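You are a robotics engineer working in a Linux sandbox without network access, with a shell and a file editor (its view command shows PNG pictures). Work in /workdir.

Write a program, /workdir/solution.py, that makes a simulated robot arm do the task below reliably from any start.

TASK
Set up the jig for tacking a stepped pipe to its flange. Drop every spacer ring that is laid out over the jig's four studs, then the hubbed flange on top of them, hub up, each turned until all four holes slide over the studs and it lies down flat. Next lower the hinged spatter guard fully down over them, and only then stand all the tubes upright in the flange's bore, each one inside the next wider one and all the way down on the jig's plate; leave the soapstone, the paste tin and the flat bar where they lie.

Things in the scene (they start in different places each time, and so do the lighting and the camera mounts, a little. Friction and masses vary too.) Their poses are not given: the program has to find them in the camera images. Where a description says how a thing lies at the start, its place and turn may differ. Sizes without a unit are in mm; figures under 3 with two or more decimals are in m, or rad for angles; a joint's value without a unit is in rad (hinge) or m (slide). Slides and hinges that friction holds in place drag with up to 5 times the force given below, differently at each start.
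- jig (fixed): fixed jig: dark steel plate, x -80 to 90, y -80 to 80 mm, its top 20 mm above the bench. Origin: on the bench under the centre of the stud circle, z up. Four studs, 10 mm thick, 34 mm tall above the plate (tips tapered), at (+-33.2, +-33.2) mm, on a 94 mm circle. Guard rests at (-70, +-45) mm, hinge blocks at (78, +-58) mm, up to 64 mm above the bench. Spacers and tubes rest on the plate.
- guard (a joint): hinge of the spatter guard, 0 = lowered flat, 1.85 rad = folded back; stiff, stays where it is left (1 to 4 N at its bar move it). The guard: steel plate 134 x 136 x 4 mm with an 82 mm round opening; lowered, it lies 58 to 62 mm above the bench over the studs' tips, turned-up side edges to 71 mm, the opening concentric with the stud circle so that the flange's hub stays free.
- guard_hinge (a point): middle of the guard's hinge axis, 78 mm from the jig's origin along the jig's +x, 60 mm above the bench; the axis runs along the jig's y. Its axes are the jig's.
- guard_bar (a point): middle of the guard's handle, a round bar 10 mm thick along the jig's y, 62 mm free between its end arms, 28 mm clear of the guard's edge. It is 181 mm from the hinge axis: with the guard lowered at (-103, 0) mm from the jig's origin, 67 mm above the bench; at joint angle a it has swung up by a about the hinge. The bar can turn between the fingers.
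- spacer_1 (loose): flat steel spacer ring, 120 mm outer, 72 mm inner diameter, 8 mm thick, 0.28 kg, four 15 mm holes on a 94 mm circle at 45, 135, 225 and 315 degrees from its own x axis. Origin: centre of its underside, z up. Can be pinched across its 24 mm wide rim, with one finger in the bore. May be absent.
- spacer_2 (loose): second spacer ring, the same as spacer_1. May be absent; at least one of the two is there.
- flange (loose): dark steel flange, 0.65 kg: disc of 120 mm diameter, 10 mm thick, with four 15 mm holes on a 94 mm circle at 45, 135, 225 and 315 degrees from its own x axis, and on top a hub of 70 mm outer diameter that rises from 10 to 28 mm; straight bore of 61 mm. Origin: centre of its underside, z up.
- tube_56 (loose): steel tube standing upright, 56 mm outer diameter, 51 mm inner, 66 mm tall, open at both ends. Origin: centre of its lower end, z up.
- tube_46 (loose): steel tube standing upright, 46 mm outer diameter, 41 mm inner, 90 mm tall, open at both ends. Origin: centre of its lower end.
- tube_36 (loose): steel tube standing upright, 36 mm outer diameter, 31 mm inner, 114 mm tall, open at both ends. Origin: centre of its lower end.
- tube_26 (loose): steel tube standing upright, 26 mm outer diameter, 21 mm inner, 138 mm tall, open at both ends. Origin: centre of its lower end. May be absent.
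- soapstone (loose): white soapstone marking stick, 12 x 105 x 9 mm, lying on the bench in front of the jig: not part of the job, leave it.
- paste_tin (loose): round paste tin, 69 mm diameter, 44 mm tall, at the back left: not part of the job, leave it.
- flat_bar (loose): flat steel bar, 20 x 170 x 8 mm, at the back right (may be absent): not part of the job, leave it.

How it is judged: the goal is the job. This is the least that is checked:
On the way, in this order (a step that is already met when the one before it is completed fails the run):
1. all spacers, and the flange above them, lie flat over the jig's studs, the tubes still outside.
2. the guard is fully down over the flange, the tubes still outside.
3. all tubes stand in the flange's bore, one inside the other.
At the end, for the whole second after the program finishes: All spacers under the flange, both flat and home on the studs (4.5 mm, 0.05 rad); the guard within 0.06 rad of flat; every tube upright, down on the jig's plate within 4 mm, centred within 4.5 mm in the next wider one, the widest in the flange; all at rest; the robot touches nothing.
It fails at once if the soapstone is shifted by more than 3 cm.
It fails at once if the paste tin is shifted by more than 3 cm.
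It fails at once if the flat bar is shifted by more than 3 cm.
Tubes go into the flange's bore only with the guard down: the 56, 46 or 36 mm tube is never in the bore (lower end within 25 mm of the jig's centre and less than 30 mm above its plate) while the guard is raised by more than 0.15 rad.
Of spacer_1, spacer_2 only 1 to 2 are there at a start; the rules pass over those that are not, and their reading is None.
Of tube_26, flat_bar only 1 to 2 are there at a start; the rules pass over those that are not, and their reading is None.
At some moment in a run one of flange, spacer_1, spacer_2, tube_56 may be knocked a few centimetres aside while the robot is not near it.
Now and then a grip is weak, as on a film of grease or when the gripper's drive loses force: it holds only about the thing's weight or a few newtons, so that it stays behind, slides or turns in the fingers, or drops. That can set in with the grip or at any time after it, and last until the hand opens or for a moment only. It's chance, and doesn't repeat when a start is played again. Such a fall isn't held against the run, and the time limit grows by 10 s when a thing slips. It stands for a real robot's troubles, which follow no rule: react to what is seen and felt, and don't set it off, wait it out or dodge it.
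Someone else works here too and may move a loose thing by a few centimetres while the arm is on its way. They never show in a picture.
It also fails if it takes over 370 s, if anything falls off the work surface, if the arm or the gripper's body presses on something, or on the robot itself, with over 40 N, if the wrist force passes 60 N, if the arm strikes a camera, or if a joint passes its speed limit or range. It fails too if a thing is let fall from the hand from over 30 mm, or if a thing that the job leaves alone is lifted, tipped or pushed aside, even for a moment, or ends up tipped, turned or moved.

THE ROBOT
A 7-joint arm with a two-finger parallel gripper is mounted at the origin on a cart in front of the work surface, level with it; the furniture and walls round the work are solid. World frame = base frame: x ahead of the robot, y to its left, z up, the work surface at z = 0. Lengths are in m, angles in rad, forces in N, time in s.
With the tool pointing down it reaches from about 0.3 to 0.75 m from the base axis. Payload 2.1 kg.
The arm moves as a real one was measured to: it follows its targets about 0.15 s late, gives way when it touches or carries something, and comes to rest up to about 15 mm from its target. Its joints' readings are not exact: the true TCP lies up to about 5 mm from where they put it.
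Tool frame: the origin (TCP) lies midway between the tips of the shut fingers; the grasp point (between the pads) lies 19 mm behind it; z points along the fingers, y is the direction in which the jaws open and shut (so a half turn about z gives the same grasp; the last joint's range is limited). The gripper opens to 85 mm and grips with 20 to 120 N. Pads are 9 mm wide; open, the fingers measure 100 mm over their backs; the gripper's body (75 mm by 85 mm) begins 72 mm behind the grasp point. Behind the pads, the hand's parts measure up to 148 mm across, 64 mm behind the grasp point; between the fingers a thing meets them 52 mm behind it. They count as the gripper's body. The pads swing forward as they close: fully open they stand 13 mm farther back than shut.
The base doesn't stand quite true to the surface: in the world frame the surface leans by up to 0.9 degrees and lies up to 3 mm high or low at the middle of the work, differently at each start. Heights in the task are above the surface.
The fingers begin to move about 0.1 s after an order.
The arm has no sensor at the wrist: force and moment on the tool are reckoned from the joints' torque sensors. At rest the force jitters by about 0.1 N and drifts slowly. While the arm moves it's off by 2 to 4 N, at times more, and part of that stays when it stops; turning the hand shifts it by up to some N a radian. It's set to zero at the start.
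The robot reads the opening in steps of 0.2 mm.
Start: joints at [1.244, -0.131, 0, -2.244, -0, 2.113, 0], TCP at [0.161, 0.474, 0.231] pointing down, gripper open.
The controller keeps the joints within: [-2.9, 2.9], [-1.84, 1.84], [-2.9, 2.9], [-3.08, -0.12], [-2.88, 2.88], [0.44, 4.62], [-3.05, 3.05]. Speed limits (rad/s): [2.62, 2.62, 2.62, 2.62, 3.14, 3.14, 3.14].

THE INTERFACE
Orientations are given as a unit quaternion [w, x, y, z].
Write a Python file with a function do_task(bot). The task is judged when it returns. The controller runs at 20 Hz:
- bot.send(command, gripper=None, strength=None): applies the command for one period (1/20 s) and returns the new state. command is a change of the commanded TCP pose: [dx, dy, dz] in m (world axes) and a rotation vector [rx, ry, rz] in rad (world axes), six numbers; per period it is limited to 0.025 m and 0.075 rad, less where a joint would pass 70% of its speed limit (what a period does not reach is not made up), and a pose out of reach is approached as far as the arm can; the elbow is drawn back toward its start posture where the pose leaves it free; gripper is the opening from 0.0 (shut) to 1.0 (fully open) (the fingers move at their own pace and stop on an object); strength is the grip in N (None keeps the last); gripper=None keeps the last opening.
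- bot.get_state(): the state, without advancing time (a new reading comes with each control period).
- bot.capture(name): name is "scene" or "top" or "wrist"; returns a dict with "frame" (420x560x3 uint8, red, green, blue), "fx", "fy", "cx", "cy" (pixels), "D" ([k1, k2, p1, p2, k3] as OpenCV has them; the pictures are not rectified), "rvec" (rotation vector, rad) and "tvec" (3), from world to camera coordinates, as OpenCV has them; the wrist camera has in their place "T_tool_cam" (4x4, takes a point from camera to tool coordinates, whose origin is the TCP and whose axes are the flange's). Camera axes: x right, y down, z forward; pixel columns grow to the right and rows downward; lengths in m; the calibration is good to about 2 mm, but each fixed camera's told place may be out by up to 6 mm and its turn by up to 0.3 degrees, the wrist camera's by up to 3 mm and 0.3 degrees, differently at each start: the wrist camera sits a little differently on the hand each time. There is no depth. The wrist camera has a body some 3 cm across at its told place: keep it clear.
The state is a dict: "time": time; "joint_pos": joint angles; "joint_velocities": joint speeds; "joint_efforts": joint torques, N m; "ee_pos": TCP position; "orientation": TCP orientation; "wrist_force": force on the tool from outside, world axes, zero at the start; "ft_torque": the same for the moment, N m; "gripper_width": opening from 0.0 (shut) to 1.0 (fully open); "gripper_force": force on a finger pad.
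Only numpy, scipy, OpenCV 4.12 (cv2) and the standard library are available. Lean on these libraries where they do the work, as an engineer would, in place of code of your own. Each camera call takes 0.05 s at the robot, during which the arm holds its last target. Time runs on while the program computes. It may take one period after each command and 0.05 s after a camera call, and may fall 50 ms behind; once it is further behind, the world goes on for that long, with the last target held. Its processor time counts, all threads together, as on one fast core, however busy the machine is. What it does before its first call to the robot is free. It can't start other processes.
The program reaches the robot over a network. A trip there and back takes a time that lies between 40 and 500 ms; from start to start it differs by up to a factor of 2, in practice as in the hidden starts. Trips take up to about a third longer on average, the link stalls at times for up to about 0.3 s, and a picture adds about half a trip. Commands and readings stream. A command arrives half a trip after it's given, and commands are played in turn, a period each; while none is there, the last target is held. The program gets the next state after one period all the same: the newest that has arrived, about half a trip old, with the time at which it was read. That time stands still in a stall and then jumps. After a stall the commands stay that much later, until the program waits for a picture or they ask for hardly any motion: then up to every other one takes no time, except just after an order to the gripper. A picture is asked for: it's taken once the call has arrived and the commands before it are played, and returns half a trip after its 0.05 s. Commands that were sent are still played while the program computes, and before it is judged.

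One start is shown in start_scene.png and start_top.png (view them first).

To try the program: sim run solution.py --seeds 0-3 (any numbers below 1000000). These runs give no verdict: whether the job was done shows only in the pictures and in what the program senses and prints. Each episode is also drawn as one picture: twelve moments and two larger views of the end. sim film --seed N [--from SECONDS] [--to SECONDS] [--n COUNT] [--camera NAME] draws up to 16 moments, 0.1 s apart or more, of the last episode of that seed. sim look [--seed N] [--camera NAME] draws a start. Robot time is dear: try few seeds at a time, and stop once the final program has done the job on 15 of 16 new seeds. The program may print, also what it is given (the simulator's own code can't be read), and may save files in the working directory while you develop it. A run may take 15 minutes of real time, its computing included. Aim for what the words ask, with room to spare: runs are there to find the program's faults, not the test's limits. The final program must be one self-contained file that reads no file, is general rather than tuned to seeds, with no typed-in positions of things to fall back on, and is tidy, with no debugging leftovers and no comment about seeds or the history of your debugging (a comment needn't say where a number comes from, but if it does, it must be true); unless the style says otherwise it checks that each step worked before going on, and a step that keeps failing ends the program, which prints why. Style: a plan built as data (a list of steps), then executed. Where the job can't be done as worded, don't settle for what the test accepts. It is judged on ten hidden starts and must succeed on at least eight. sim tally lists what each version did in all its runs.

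View /workdir/start_scene.png

View /workdir/start_top.png

```bash
cd /workdir; ls -la; sim --help; sim run --help; sim look --help; sim film --help; nproc; python3 -c "import cv2,scipy;print(cv2.__version__,scipy.__version__)"
```

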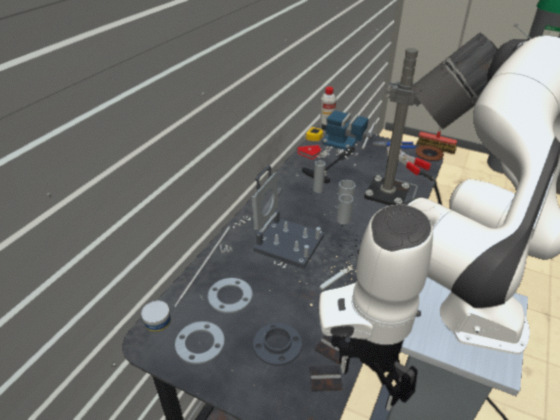

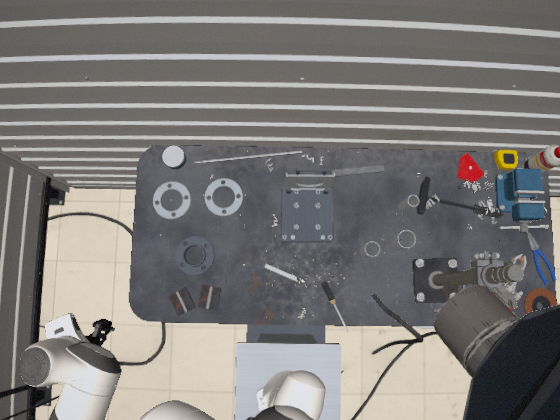

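```text
total 716
drwxr-xr-x  3 agent agent   4096 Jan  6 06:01 .
drwxr-xr-x 23 root  root    4096 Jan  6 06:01 ..
drwxr-xr-x  2 agent agent   4096 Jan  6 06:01 pics
-rw-r--r--  1 agent agent 360962 Jan  1  1970 start_scene.png
-rw-r--r--  1 agent agent 354637 Jan  1  1970 start_top.png
usage: sim [-h] {run,look,film,tally} ...

positional arguments:
  {run,look,film,tally}

options:
  -h, --help            show this help message and exit
usage: sim run [-h] [--seeds SEEDS] [--film] program

positional arguments:
  program

options:
  -h, --help     show this help message and exit
  --seeds SEEDS
  --film
usage: sim look [-h] [--seed SEED] [--camera CAMERA]

options:
  -h, --help       show this help message and exit
  --seed SEED
  --camera CAMERA
usage: sim film [-h] [--seed SEED] [--from START] [--to STOP] [--n N]
                [--camera CAMERA]

options:
  -h, --help       show this help message and exit
  --seed SEED
  --from START
  --to STOP
  --n N
  --camera CAMERA
4
4.12.0 1.16.1
```

```bash
cd /workdir; ls pics; sim tally; for s in 0 1 2; do sim look --seed $s --camera top; done; sim look --seed 0 --camera wrist; sim look --seed 0; ls pics
```

```text
no runs yet
picture: /workdir/pics/look_1.png
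picture: /workdir/pics/look_2.png
picture: /workdir/pics/look_3.png
picture: /workdir/pics/look_4.png
picture: /workdir/pics/look_5.png
look_1.png
look_2.png
look_3.png
look_4.png
look_5.png
```

View /workdir/pics/look_1.png

View /workdir/pics/look_2.png

View /workdir/pics/look_3.png

View /workdir/pics/look_4.png

View /workdir/pics/look_5.png

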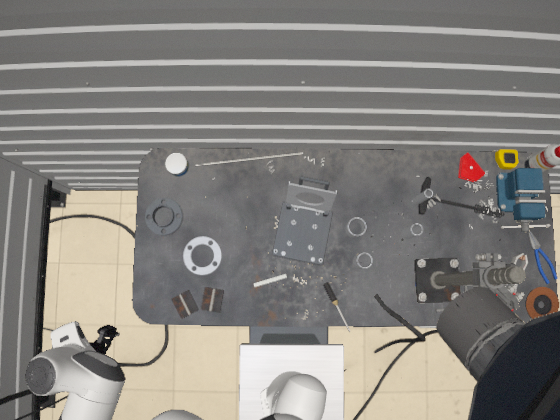

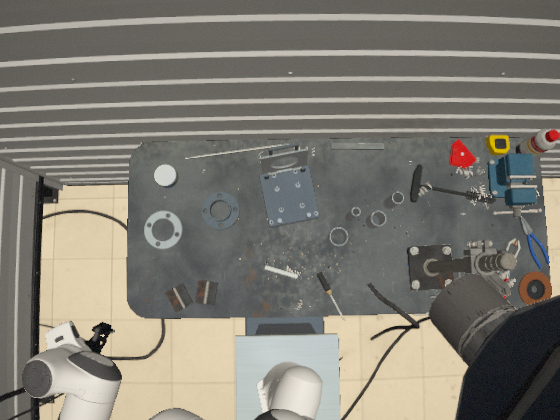

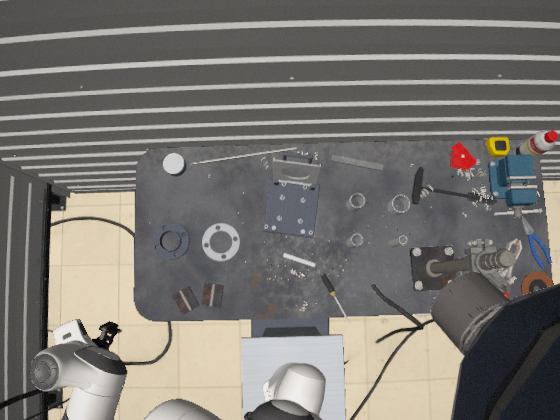

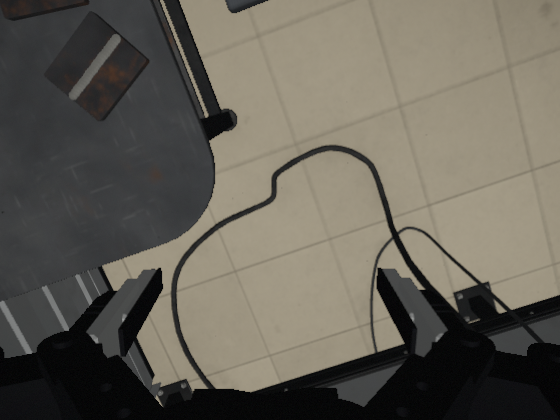

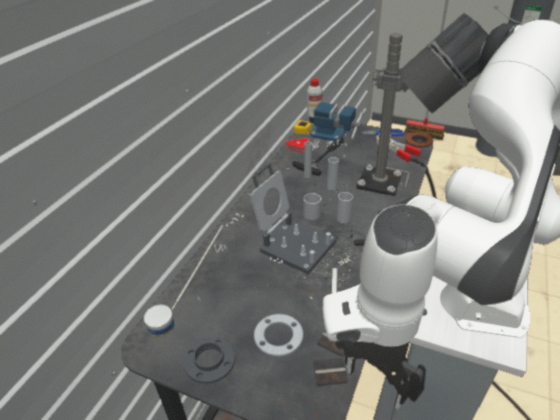

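```bash
cd /workdir; mkdir -p dev data; cat > dev/p0.py <<'E'
import numpy as np, pickle, time, os
def do_task(bot):
    np.set_printoptions(precision=4,suppress=True)
    s=bot.get_state(); print(s)
    out={}
    for n in ['top','scene','wrist']:
        c=bot.capture(n); out[n]=c
        print(n,{k:v for k,v in c.items() if k!='frame'}, bot.get_state()['time'])
    for i in range(6):
        s=bot.send([0]*6); print(s['time'])
    print(os.getcwd())
    pickle.dump(out,open('data/p0_%d.pkl'%(time.time()*10%1e6),'wb'))
E
sim run dev/p0.py --seeds 0; ls data
```

```text
seed 0: ran (2.95 s)
  peaks (forces smoothed over 0.04 s; joint_speed as a share of its limit): {'wrist_N': 0.04, 'joint_speed': 0.0}
  printed:
    {'time': 0.0, 'joint_pos': array([ 1.244 , -0.1318,  0.    , -2.2449,  0.    ,  2.1125,  0.0001]), 'joint_velocities': array([-0.0032, -0.0015, -0.0026, -0.0003,  0.0015,  0.0051,  0.0006]), 'joint_efforts': array([ -0.0798, -26.5057,  -0.2017,  23.2587,   0.6751,   2.4155,
             0.0364]), 'ee_pos': array([0.1604, 0.4731, 0.2311]), 'orientation': array([ 0.0002,  0.8127,  0.5826, -0.0003]), 'wrist_force': array([0., 0., 0.]), 'ft_torque': array([-0.0014, -0.0009, -0.0021]), 'gripper_force': 0.0, 'gripper_width': 0.9989929742388759}
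    top {'fx': 465.0834044392472, 'fy': 465.0834044392472, 'cx': 283.3625108630539, 'cy': 209.01436231736537, 'D': array([-0.1146,  0.    ,  0.    ,  0.    ,  0.    ]), 'rvec': array([ 2.1407, -2.1361,  0.1582]), 'tvec': array([0.0259, 0.5665, 1.3879])} 0.2667
    scene {'fx': 450.47211892000047, 'fy': 450.47211892000047, 'cx': 283.84302880377135, 'cy': 210.58508888730486, 'D': array([-0.0508,  0.    ,  0.    ,  0.    ,  0.    ]), 'rvec': array([ 0.5163, -2.6324,  1.2352]), 'tvec': array([0.4759, 0.2398, 1.1786])} 0.675
    wrist {'fx': 428.3184788628317, 'fy': 428.3184788628317, 'cx': 275.79556984065067, 'cy': 199.99973441588475, 'D': array([0.006, 0.   , 0.   , 0.   , 0.   ]), 'T_tool_cam': array([[ 0.    ,  0.9673,  0.2537, -0.0704],
           [-1.    , -0.0003,  0.0011, -0.0038],
           [ 0.0011, -0.2537,  0.9673, -0.1716],
           [ 0.    ,  0.    ,  0.    ,  1.    ]])} 1.1167
    1.175
    1.225
    1.2583
    1.3083
    1.3417
    1.4167
    /workdir
seed 0 drawn, picture: /workdir/pics/film_1_0.png
1 run
p0_153792.pkl
```

```bash
cd /workdir; cat > dev/g.py <<'E'
import pickle,glob,numpy as np,cv2
np.set_printoptions(precision=4,suppress=True)
d=pickle.load(open(glob.glob('data/p0*')[0],'rb'))
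def K(c): return np.array([[c['fx'],0,c['cx']],[0,c['fy'],c['cy']],[0,0,1]])
for n in ['top','scene']:
    c=d[n];R=cv2.Rodrigues(c['rvec'])[0];print(n,-R.T@c['tvec'],R[2])
c=d['top']
xs=np.arange(0.95,0.05,-0.001);ys=np.arange(0.7,-0.9,-0.001)
X,Y=np.meshgrid(xs,ys,indexing='ij')
P=np.stack([X,Y,0*X],-1).reshape(-1,3)
uv=cv2.projectPoints(P,c['rvec'],c['tvec'],K(c),c['D'])[0].reshape(*X.shape,2).astype(np.float32)
im=cv2.remap(c['frame'][...,::-1],uv[...,0],uv[...,1],cv2.INTER_CUBIC)
for x in np.arange(.1,.95,.1):
    r=int((0.95-x)*1000);cv2.line(im,(0,r),(1600,r),(0,255,255),1);cv2.putText(im,'%.1f'%x,(0,r),0,.5,(0,0,255))
for y in np.arange(-.8,.7,.1):
    r=int((0.7-y)*1000);cv2.line(im,(r,0),(r,900),(0,255,255),1);cv2.putText(im,'%.1f'%y,(r,15),0,.5,(0,0,255))
cv2.imwrite('pics/a.png',im)
cv2.imwrite('pics/b.png',cv2.resize(d['scene']['frame'][...,::-1],None,fx=2.5,fy=2.5,interpolation=cv2.INTER_CUBIC))
E
python3 dev/g.py
```

View /workdir/pics/a.png

View /workdir/pics/b.png

View /workdir/pics/film_1_0.png

```text
top [0.3468 0.0178 1.4585] [ 0.1534  0.0065 -0.9881]
scene [0.1264 0.8745 0.9446] [ 0.3119 -0.7063 -0.6355]
```

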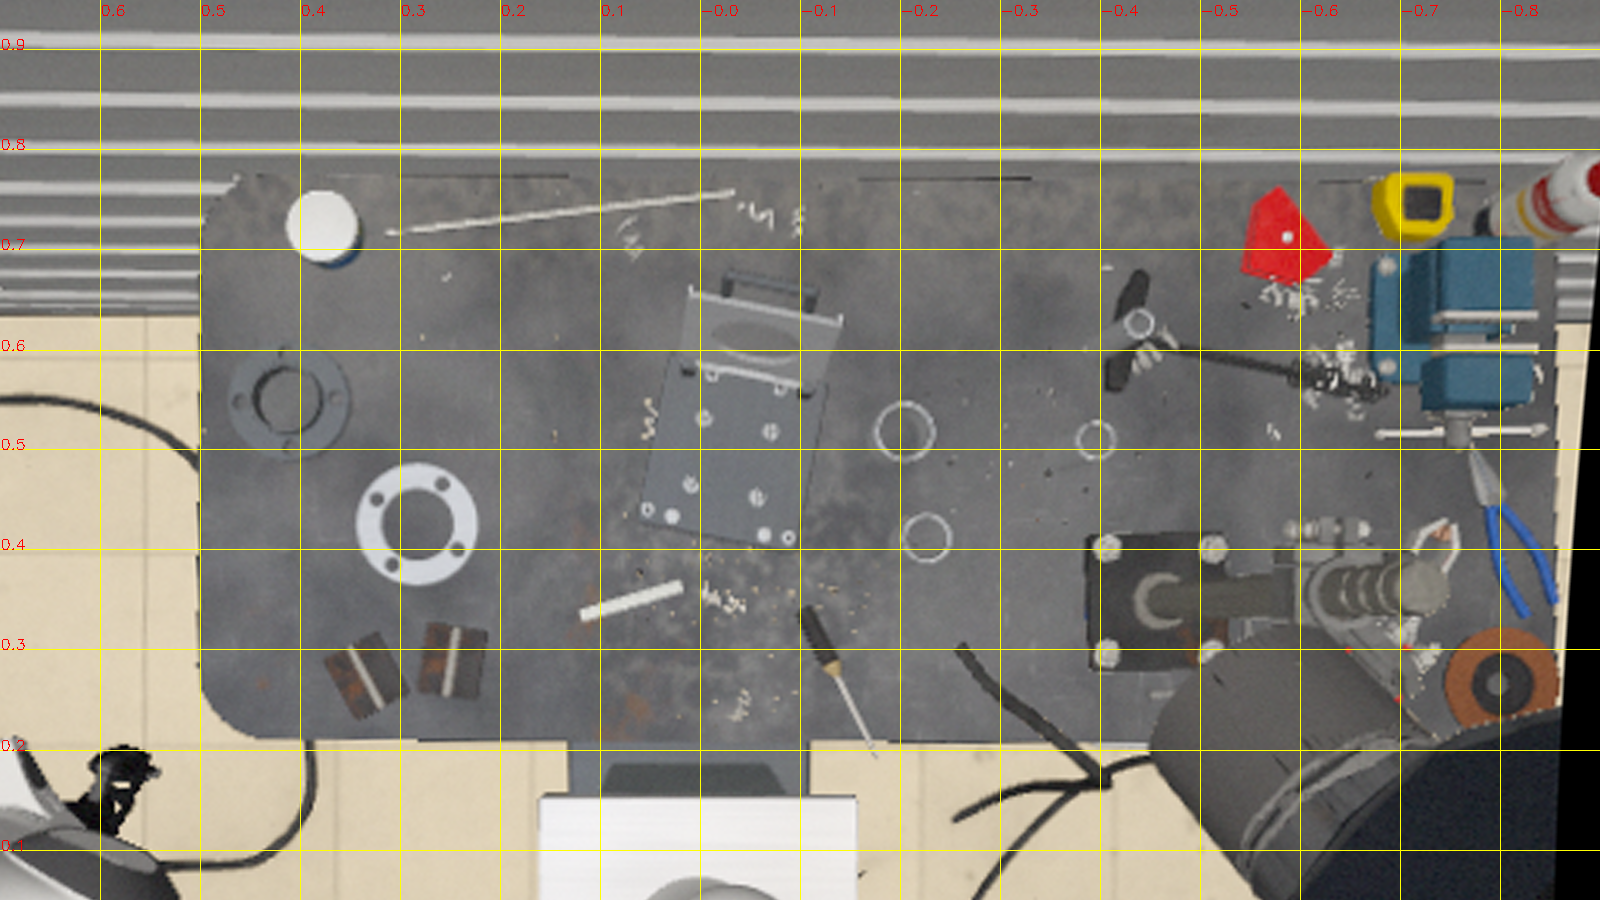

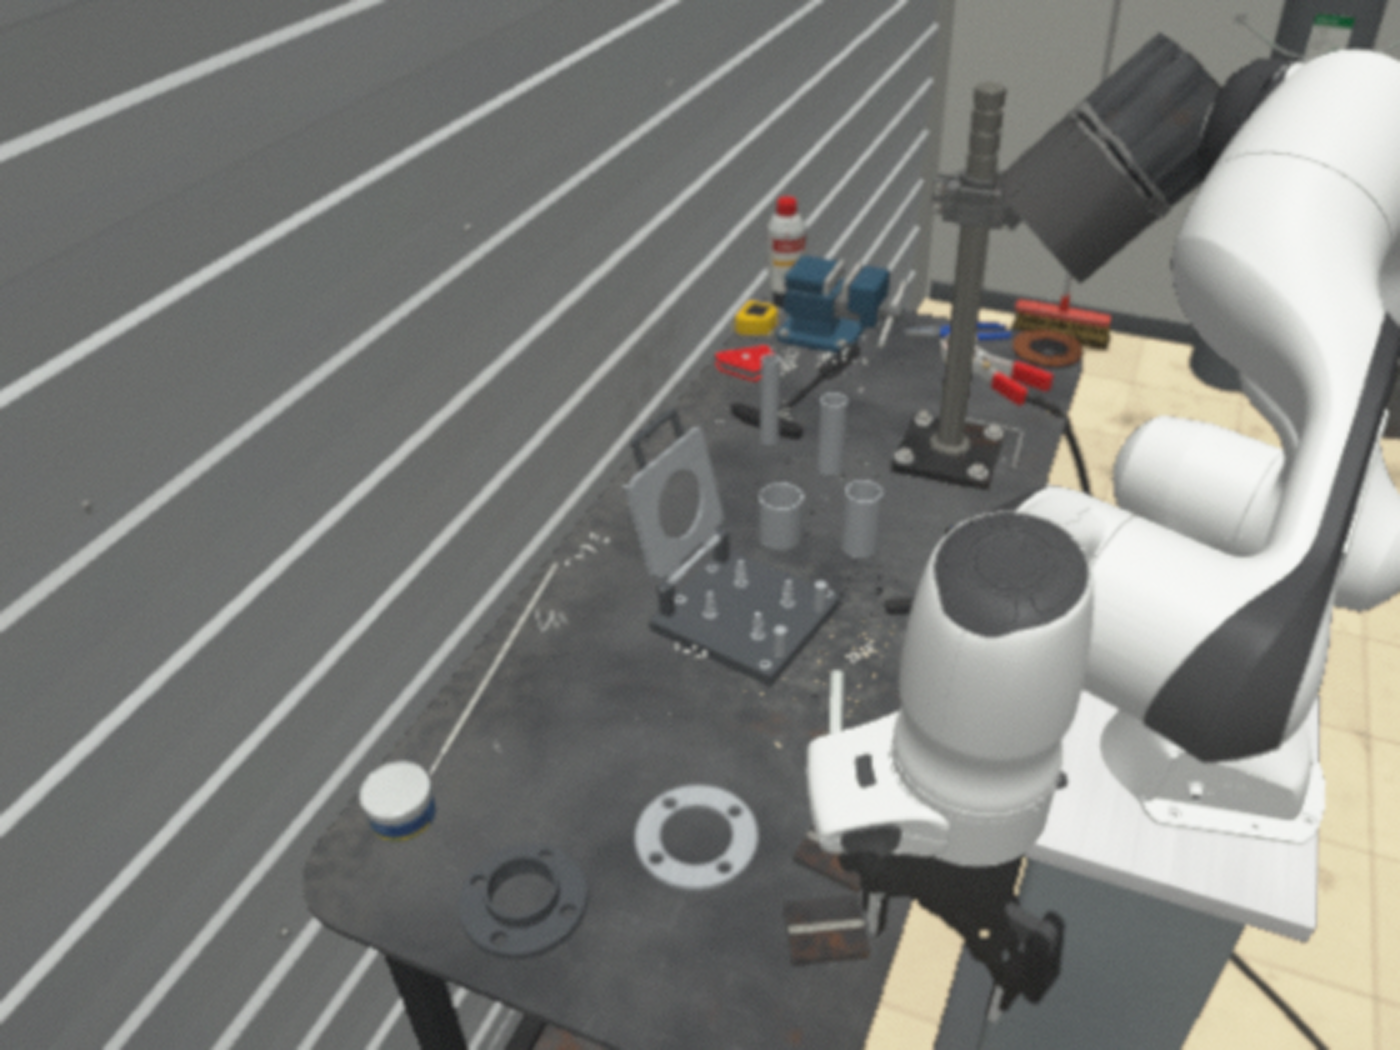

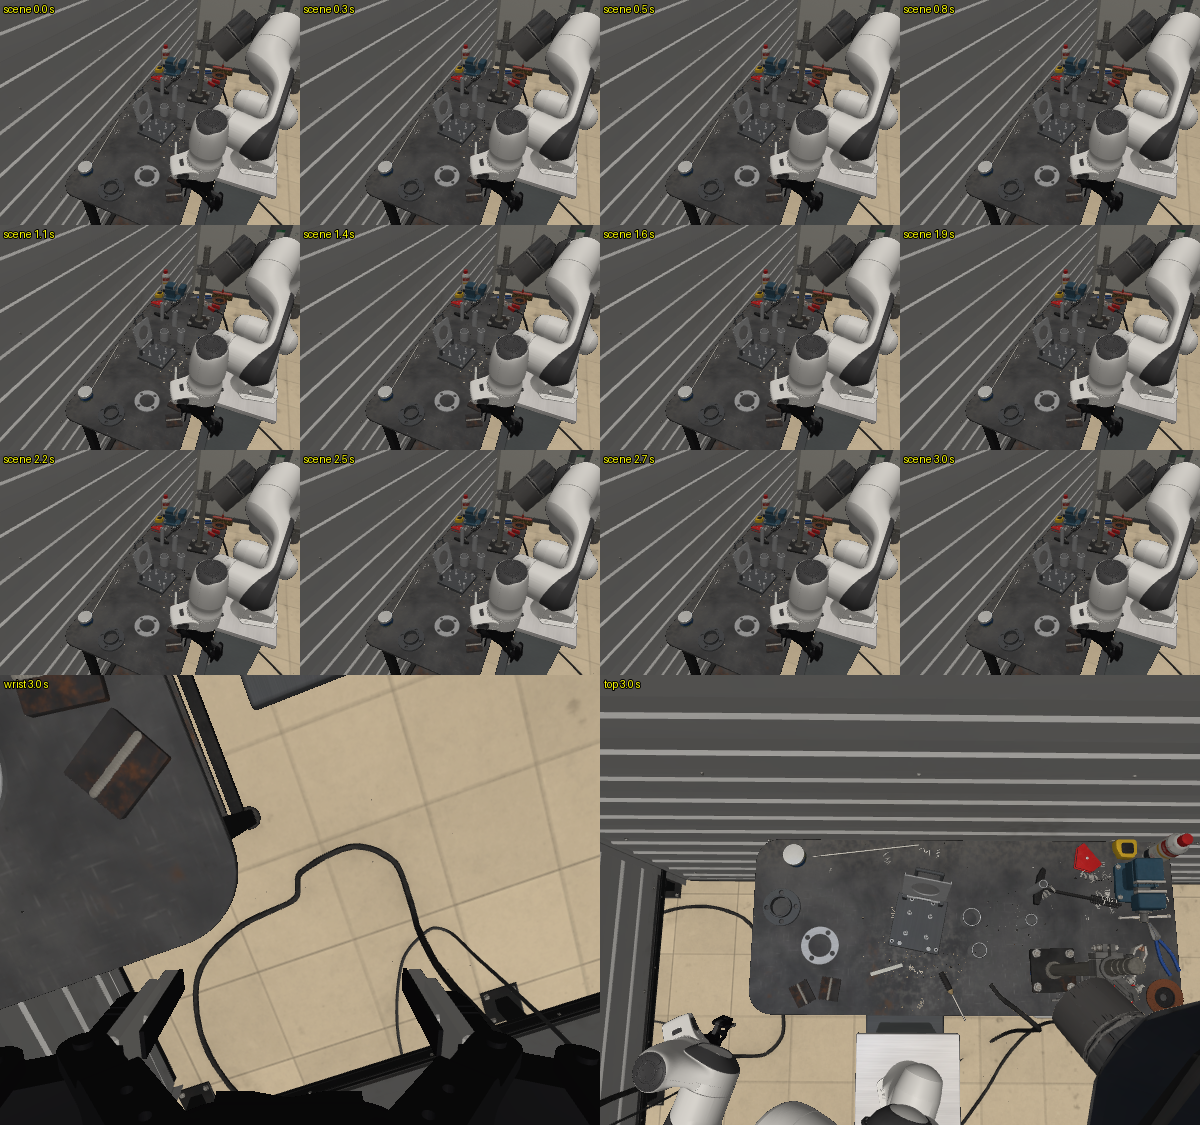

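```bash
cd /workdir; cat > dev/g2.py <<'E'
exec(open('dev/g.py').read().split("c=d['top']")[0])
def ray(n,u,v):
    c=d[n];R=cv2.Rodrigues(c['rvec'])[0];o=-R.T@c['tvec']
    p=cv2.undistortPoints(np.array([[[u,v]]],float),K(c),c['D'])[0,0];r=R.T@np.r_[p,1];return o,r/np.linalg.norm(r)
def tri(a,b):
    A=0;B=0
    for o,r in (a,b):
        M=np.eye(3)-np.outer(r,r);A=A+M;B=B+M@o
    p=np.linalg.solve(A,B);return p,np.linalg.norm(np.cross(p-a[0],a[1]))
print('post top',tri(ray('top',517,273),ray('scene',989/2.5,95/2.5)))
for t in [(437,325),(445,305),(462,295),(450,355),(465,368)]:
  for s in [(1005,170),(1040,225),(1082,280)]:
    print(t,s,tri(ray('top',*t),ray('scene',s[0]/2.5,s[1]/2.5)))
def fk(q):
    a=[0,0,0,.0825,-.0825,0,.088];dd=[.333,0,.316,0,.384,0,0];al=np.array([0,-1,1,1,-1,1,1])*np.pi/2
    T=np.eye(4)
    for i in range(7):
        c,s,ca,sa=np.cos(q[i]),np.sin(q[i]),np.cos(al[i]),np.sin(al[i])
        T=T@np.array([[c,-s,0,a[i]],[s*ca,c*ca,-sa,-sa*dd[i]],[s*sa,c*sa,ca,ca*dd[i]],[0,0,0,1]])
    return T
print(fk([ 1.244 , -0.1318,  0.    , -2.2449,  0.    ,  2.1125,  0.0001]))
E
python3 dev/g2.py; for s in 3 4 5 6 7 8 9 10 11 12 13 14; do sim look --seed $s --camera top; done >/dev/null; python3 -c "
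import cv2,numpy as np
ims=[cv2.resize(cv2.imread('pics/look_%d.png'%i)[130:330,120:470],None,fx=1.5,fy=1.5) for i in range(6,18)]
cv2.imwrite('pics/a.png',np.vstack([np.hstack(ims[i*3:i*3+3]) for i in range(4)]))"
```

View /workdir/pics/a.png

```text
top [0.3468 0.0178 1.4585] [ 0.1534  0.0065 -0.9881]
scene [0.1264 0.8745 0.9446] [ 0.3119 -0.7063 -0.6355]
post top (array([ 0.3541, -0.4702,  0.4982]), np.float64(0.006281801619845347))
(437, 325) (1005, 170) (array([ 0.2732, -0.2898,  0.4881]), np.float64(0.018462591647526574))
(437, 325) (1040, 225) (array([ 0.2491, -0.3169,  0.4178]), np.float64(0.0006214820601369732))
(437, 325) (1082, 280) (array([ 0.2189, -0.3445,  0.3439]), np.float64(0.022682778518246117))
(445, 305) (1005, 170) (array([ 0.2953, -0.3179,  0.4727]), np.float64(0.00025245640972796556))
(445, 305) (1040, 225) (array([ 0.2721, -0.3457,  0.4017]), np.float64(0.01947176819436256))
(445, 305) (1082, 280) (array([ 0.2428, -0.3729,  0.3284]), np.float64(0.04490988343174956))
(462, 295) (1005, 170) (array([ 0.3087, -0.3647,  0.4531]), np.float64(0.006397843208592139))
(462, 295) (1040, 225) (array([ 0.2854, -0.3963,  0.3785]), np.float64(0.027481069720008963))
(462, 295) (1082, 280) (array([ 0.2557, -0.4267,  0.3021]), np.float64(0.05466123115026356))
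(450, 355) (1005, 170) (array([ 0.244 , -0.3028,  0.4947]), np.float64(0.050522654504492594))
(450, 355) (1040, 225) (array([ 0.2173, -0.3344,  0.4206]), np.float64(0.035044260258544))
(450, 355) (1082, 280) (array([ 0.184 , -0.3686,  0.3405]), np.float64(0.014135842920073362))
(465, 368) (1005, 170) (array([ 0.2324, -0.3274,  0.4928]), np.float64(0.06670545116553733))
(465, 368) (1040, 225) (array([ 0.2041, -0.3634,  0.4153]), np.float64(0.05225163942049626))
(465, 368) (1082, 280) (array([ 0.1686, -0.4034,  0.3301]), np.float64(0.032287295801624843))
[[ 0.3211  0.947  -0.0002  0.1604]
 [ 0.947  -0.3211 -0.0006  0.4733]
 [-0.0006  0.     -1.      0.5295]
 [ 0.      0.      0.      1.    ]]
```

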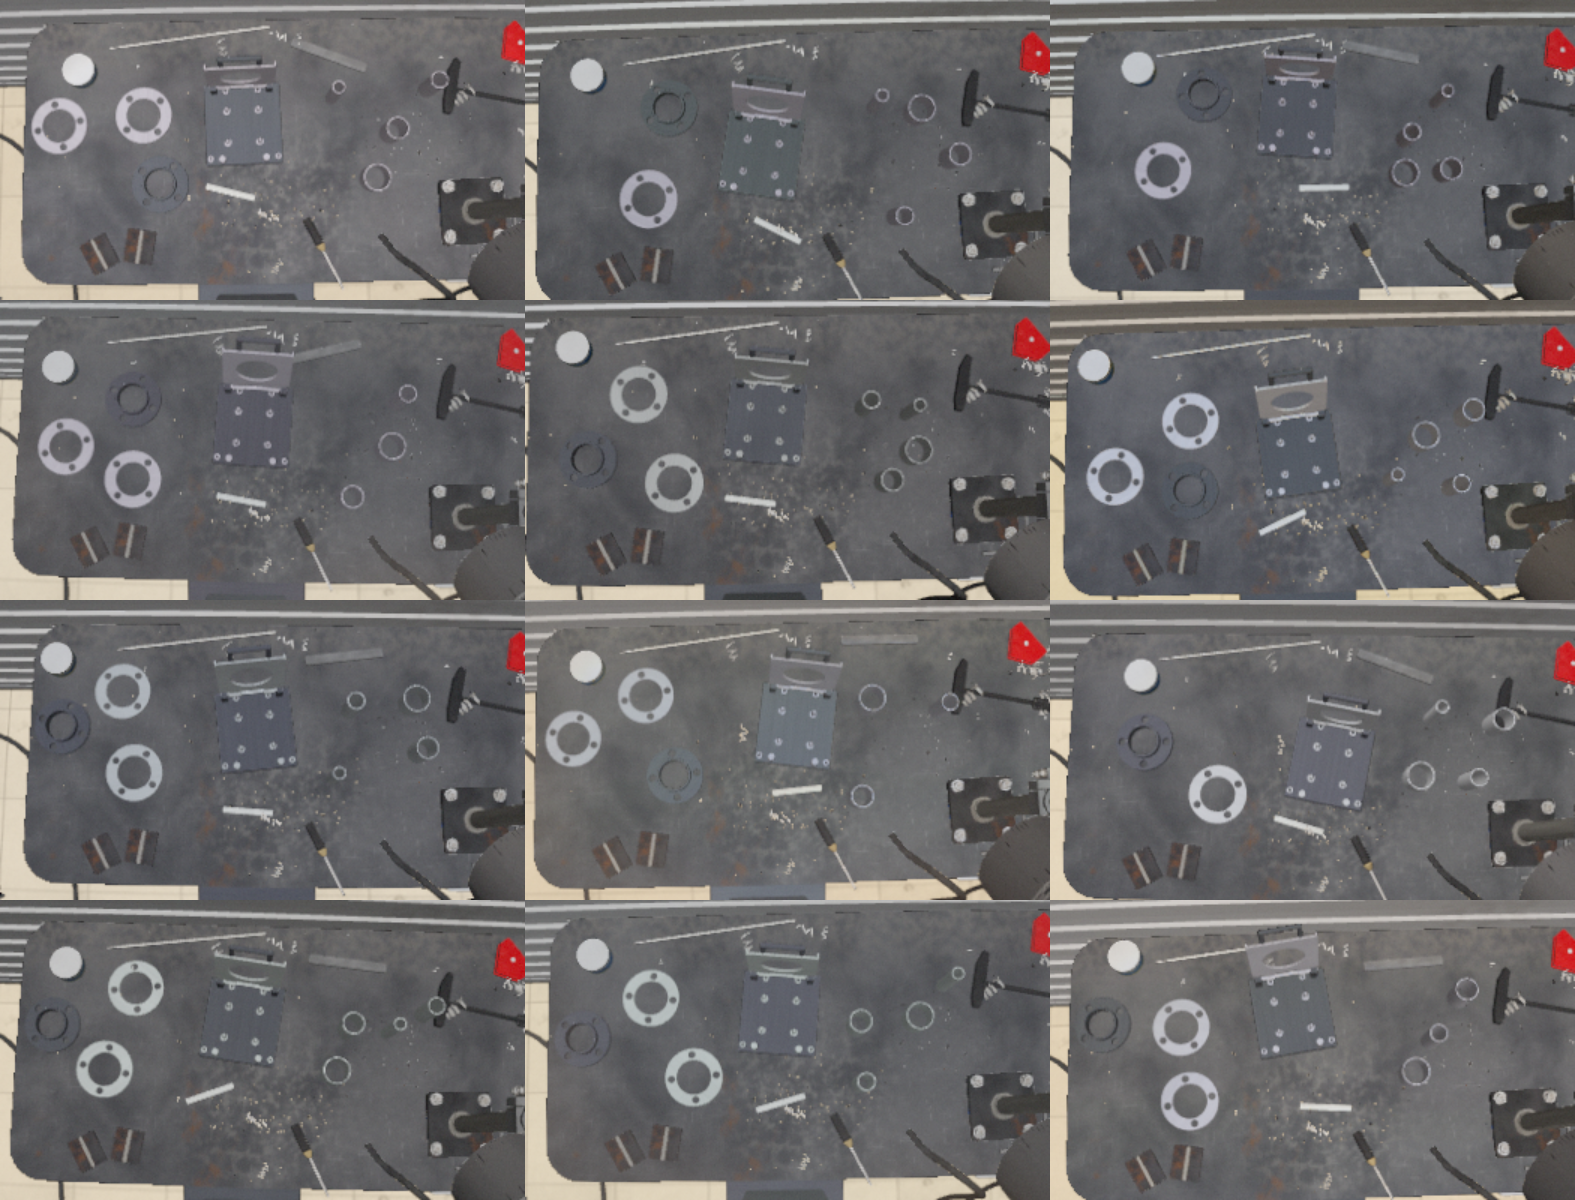

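```bash
cd /workdir; cat > dev/p1.py <<'E'
import numpy as np, pickle, time, os
from scipy.spatial.transform import Rotation as Ro
def down(yaw): return Ro.from_euler('z',yaw)*Ro.from_euler('x',np.pi)
def do_task(bot):
    np.set_printoptions(precision=4,suppress=True)
    s=bot.get_state()
    log=[];pics=[]
    C={'p':s['ee_pos'].copy(),'R':Ro.from_quat(np.roll(s['orientation'],-1))}
    def send(p,R,g=None):
        s=bot.send(np.r_[p-C['p'],(R*C['R'].inv()).as_rotvec()],gripper=g);C['p']=p.copy();C['R']=R
        log.append((p.copy(),R.as_quat(),s))
    def move(p,R,v=.25,g=None):
        p=np.array(p,float);p0=C['p'].copy();R0=C['R'];rv=(R*R0.inv()).as_rotvec()
        n=int(max(np.linalg.norm(p-p0)/v,np.linalg.norm(rv)/.8,.3)*20*1.3)
        for i in range(1,n+1):
            u=.5-.5*np.cos(np.pi*i/n);send(p0+u*(p-p0),Ro.from_rotvec(rv*u)*R0,g)
    def wait(t,g=None):
        for i in range(int(t*20)):send(C['p'],C['R'],g)
    def pic(n='wrist'):
        c=bot.capture(n);wait(.1);s=bot.get_state();pics.append((n,c,s))
        print(round(s['time'],2),C['p'],(s['ee_pos']-C['p'])*1e3,(Ro.from_quat(np.roll(s['orientation'],-1))*C['R'].inv()).as_rotvec()*1e3,s['wrist_force'])
    pic('top');pic('scene')
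    for p,y in [((.5,.3,.26),0),((.5,.2,.2),0),((.46,0,.3),0),((.46,0,.2),0),((.46,0,.2),1.57),((.46,0,.2),0),((.46,0,.2),-1.57),((.5,-.22,.28),-1.),((.52,-.24,.24),0)]:
        move(p,down(y));wait(1.);pic()
    move((.42,0,.2),down(0));wait(1.5);pic()
    for ax in range(3):
        for d in [1,1,1,1,1,1,1,1,-1,-1,-1,-1,-1,-1,-1,-1]:
            p=C['p'].copy();p[ax]+=d*.001;send(p,C['R']);wait(.3)
    for g in [.66,.3,0]:
        wait(1.2,g);pic()
    pickle.dump((log,pics),open('data/p1_%d.pkl'%(time.time()%1e5),'wb'))
E
sim run dev/p1.py --seeds 5; ls data
```

```text
seed 5: ran (55.23 s, 0.08 s of it while the program computed)
  peaks (forces smoothed over 0.04 s; joint_speed as a share of its limit): {'wrist_N': 2.56, 'joint_speed': 0.39}
  printed:
    0.54 [0.1603 0.4731 0.2311] [0.0469 0.03   0.0149] [ 0.0933 -0.0552 -0.0901] [-0.0343  0.0282 -0.0077]
    0.94 [0.1603 0.4731 0.2311] [0.0351 0.0334 0.0368] [ 0.0743 -0.0968 -0.038 ] [-0.0585  0.019  -0.0992]
    4.38 [0.5  0.3  0.26] [ 1.9867 -1.7558 -1.5017] [  0.1547 -20.7346  15.3489] [ 1.8947 -2.7934 -0.5913]
    6.42 [0.5 0.2 0.2] [-1.0195  0.0248 -2.5074] [-10.9376  23.9869 -11.5992] [ 4.7006 -2.9099 -0.5989]
    8.99 [0.46 0.   0.3 ] [ 4.081   0.0784 -0.9522] [ -4.9222  -7.2574 -12.3452] [ 3.0055 -0.5878  0.1072]
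    10.97 [0.46 0.   0.2 ] [-2.5486 -2.1997 -3.2213] [-16.7701  21.1052  -8.8726] [ 3.4541 -1.2861 -1.0746]
    14.97 [0.46 0.   0.2 ] [-2.5777 -1.7297 -3.186 ] [-13.2785  21.1487  -9.5831] [ 0.1628 -1.4655 -0.3399]
    19.01 [0.46 0.   0.2 ] [-2.5629 -1.827  -2.6513] [-9.7906 20.753  17.2702] [ 2.7361 -1.4012 -1.6321]
    23.0 [0.46 0.   0.2 ] [-2.6707 -2.671  -2.999 ] [-9.4727 21.5126 14.5481] [ 3.5695 -3.1799 -0.2674]
    25.63 [ 0.5  -0.22  0.28] [ 1.3652  0.8285 -1.8143] [ -8.398  -15.8093 -14.1536] [ 3.0531 -3.41   -0.9575]
    28.71 [ 0.52 -0.24  0.24] [-6.8249  2.2785  0.0285] [ -5.5886  16.4437 -12.3199] [ 2.08   -1.1798  0.4619]
    31.99 [0.42 0.   0.2 ] [-1.8755  0.689  -1.3929] [ 6.869  27.03    9.4421] [ 3.5821 -1.6464 -0.3069]
    50.43 [0.42 0.   0.2 ] [-1.8442  2.7445  0.1448] [11.9662 13.7395 -4.3278] [ 2.4512 -2.2462  0.5004]
    52.08 [0.42 0.   0.2 ] [-1.8356  2.7469  0.1208] [11.9353 13.742  -4.292 ] [ 2.3899 -2.2373  0.2711]
    53.74 [0.42 0.   0.2 ] [-1.8495  2.7286  0.1088] [11.8915 13.8024 -4.3542] [ 2.3834 -2.2872  0.3091]
seed 5 drawn, picture: /workdir/pics/film_2_5.png
1 run
p0_153792.pkl
p1_15720.pkl
```

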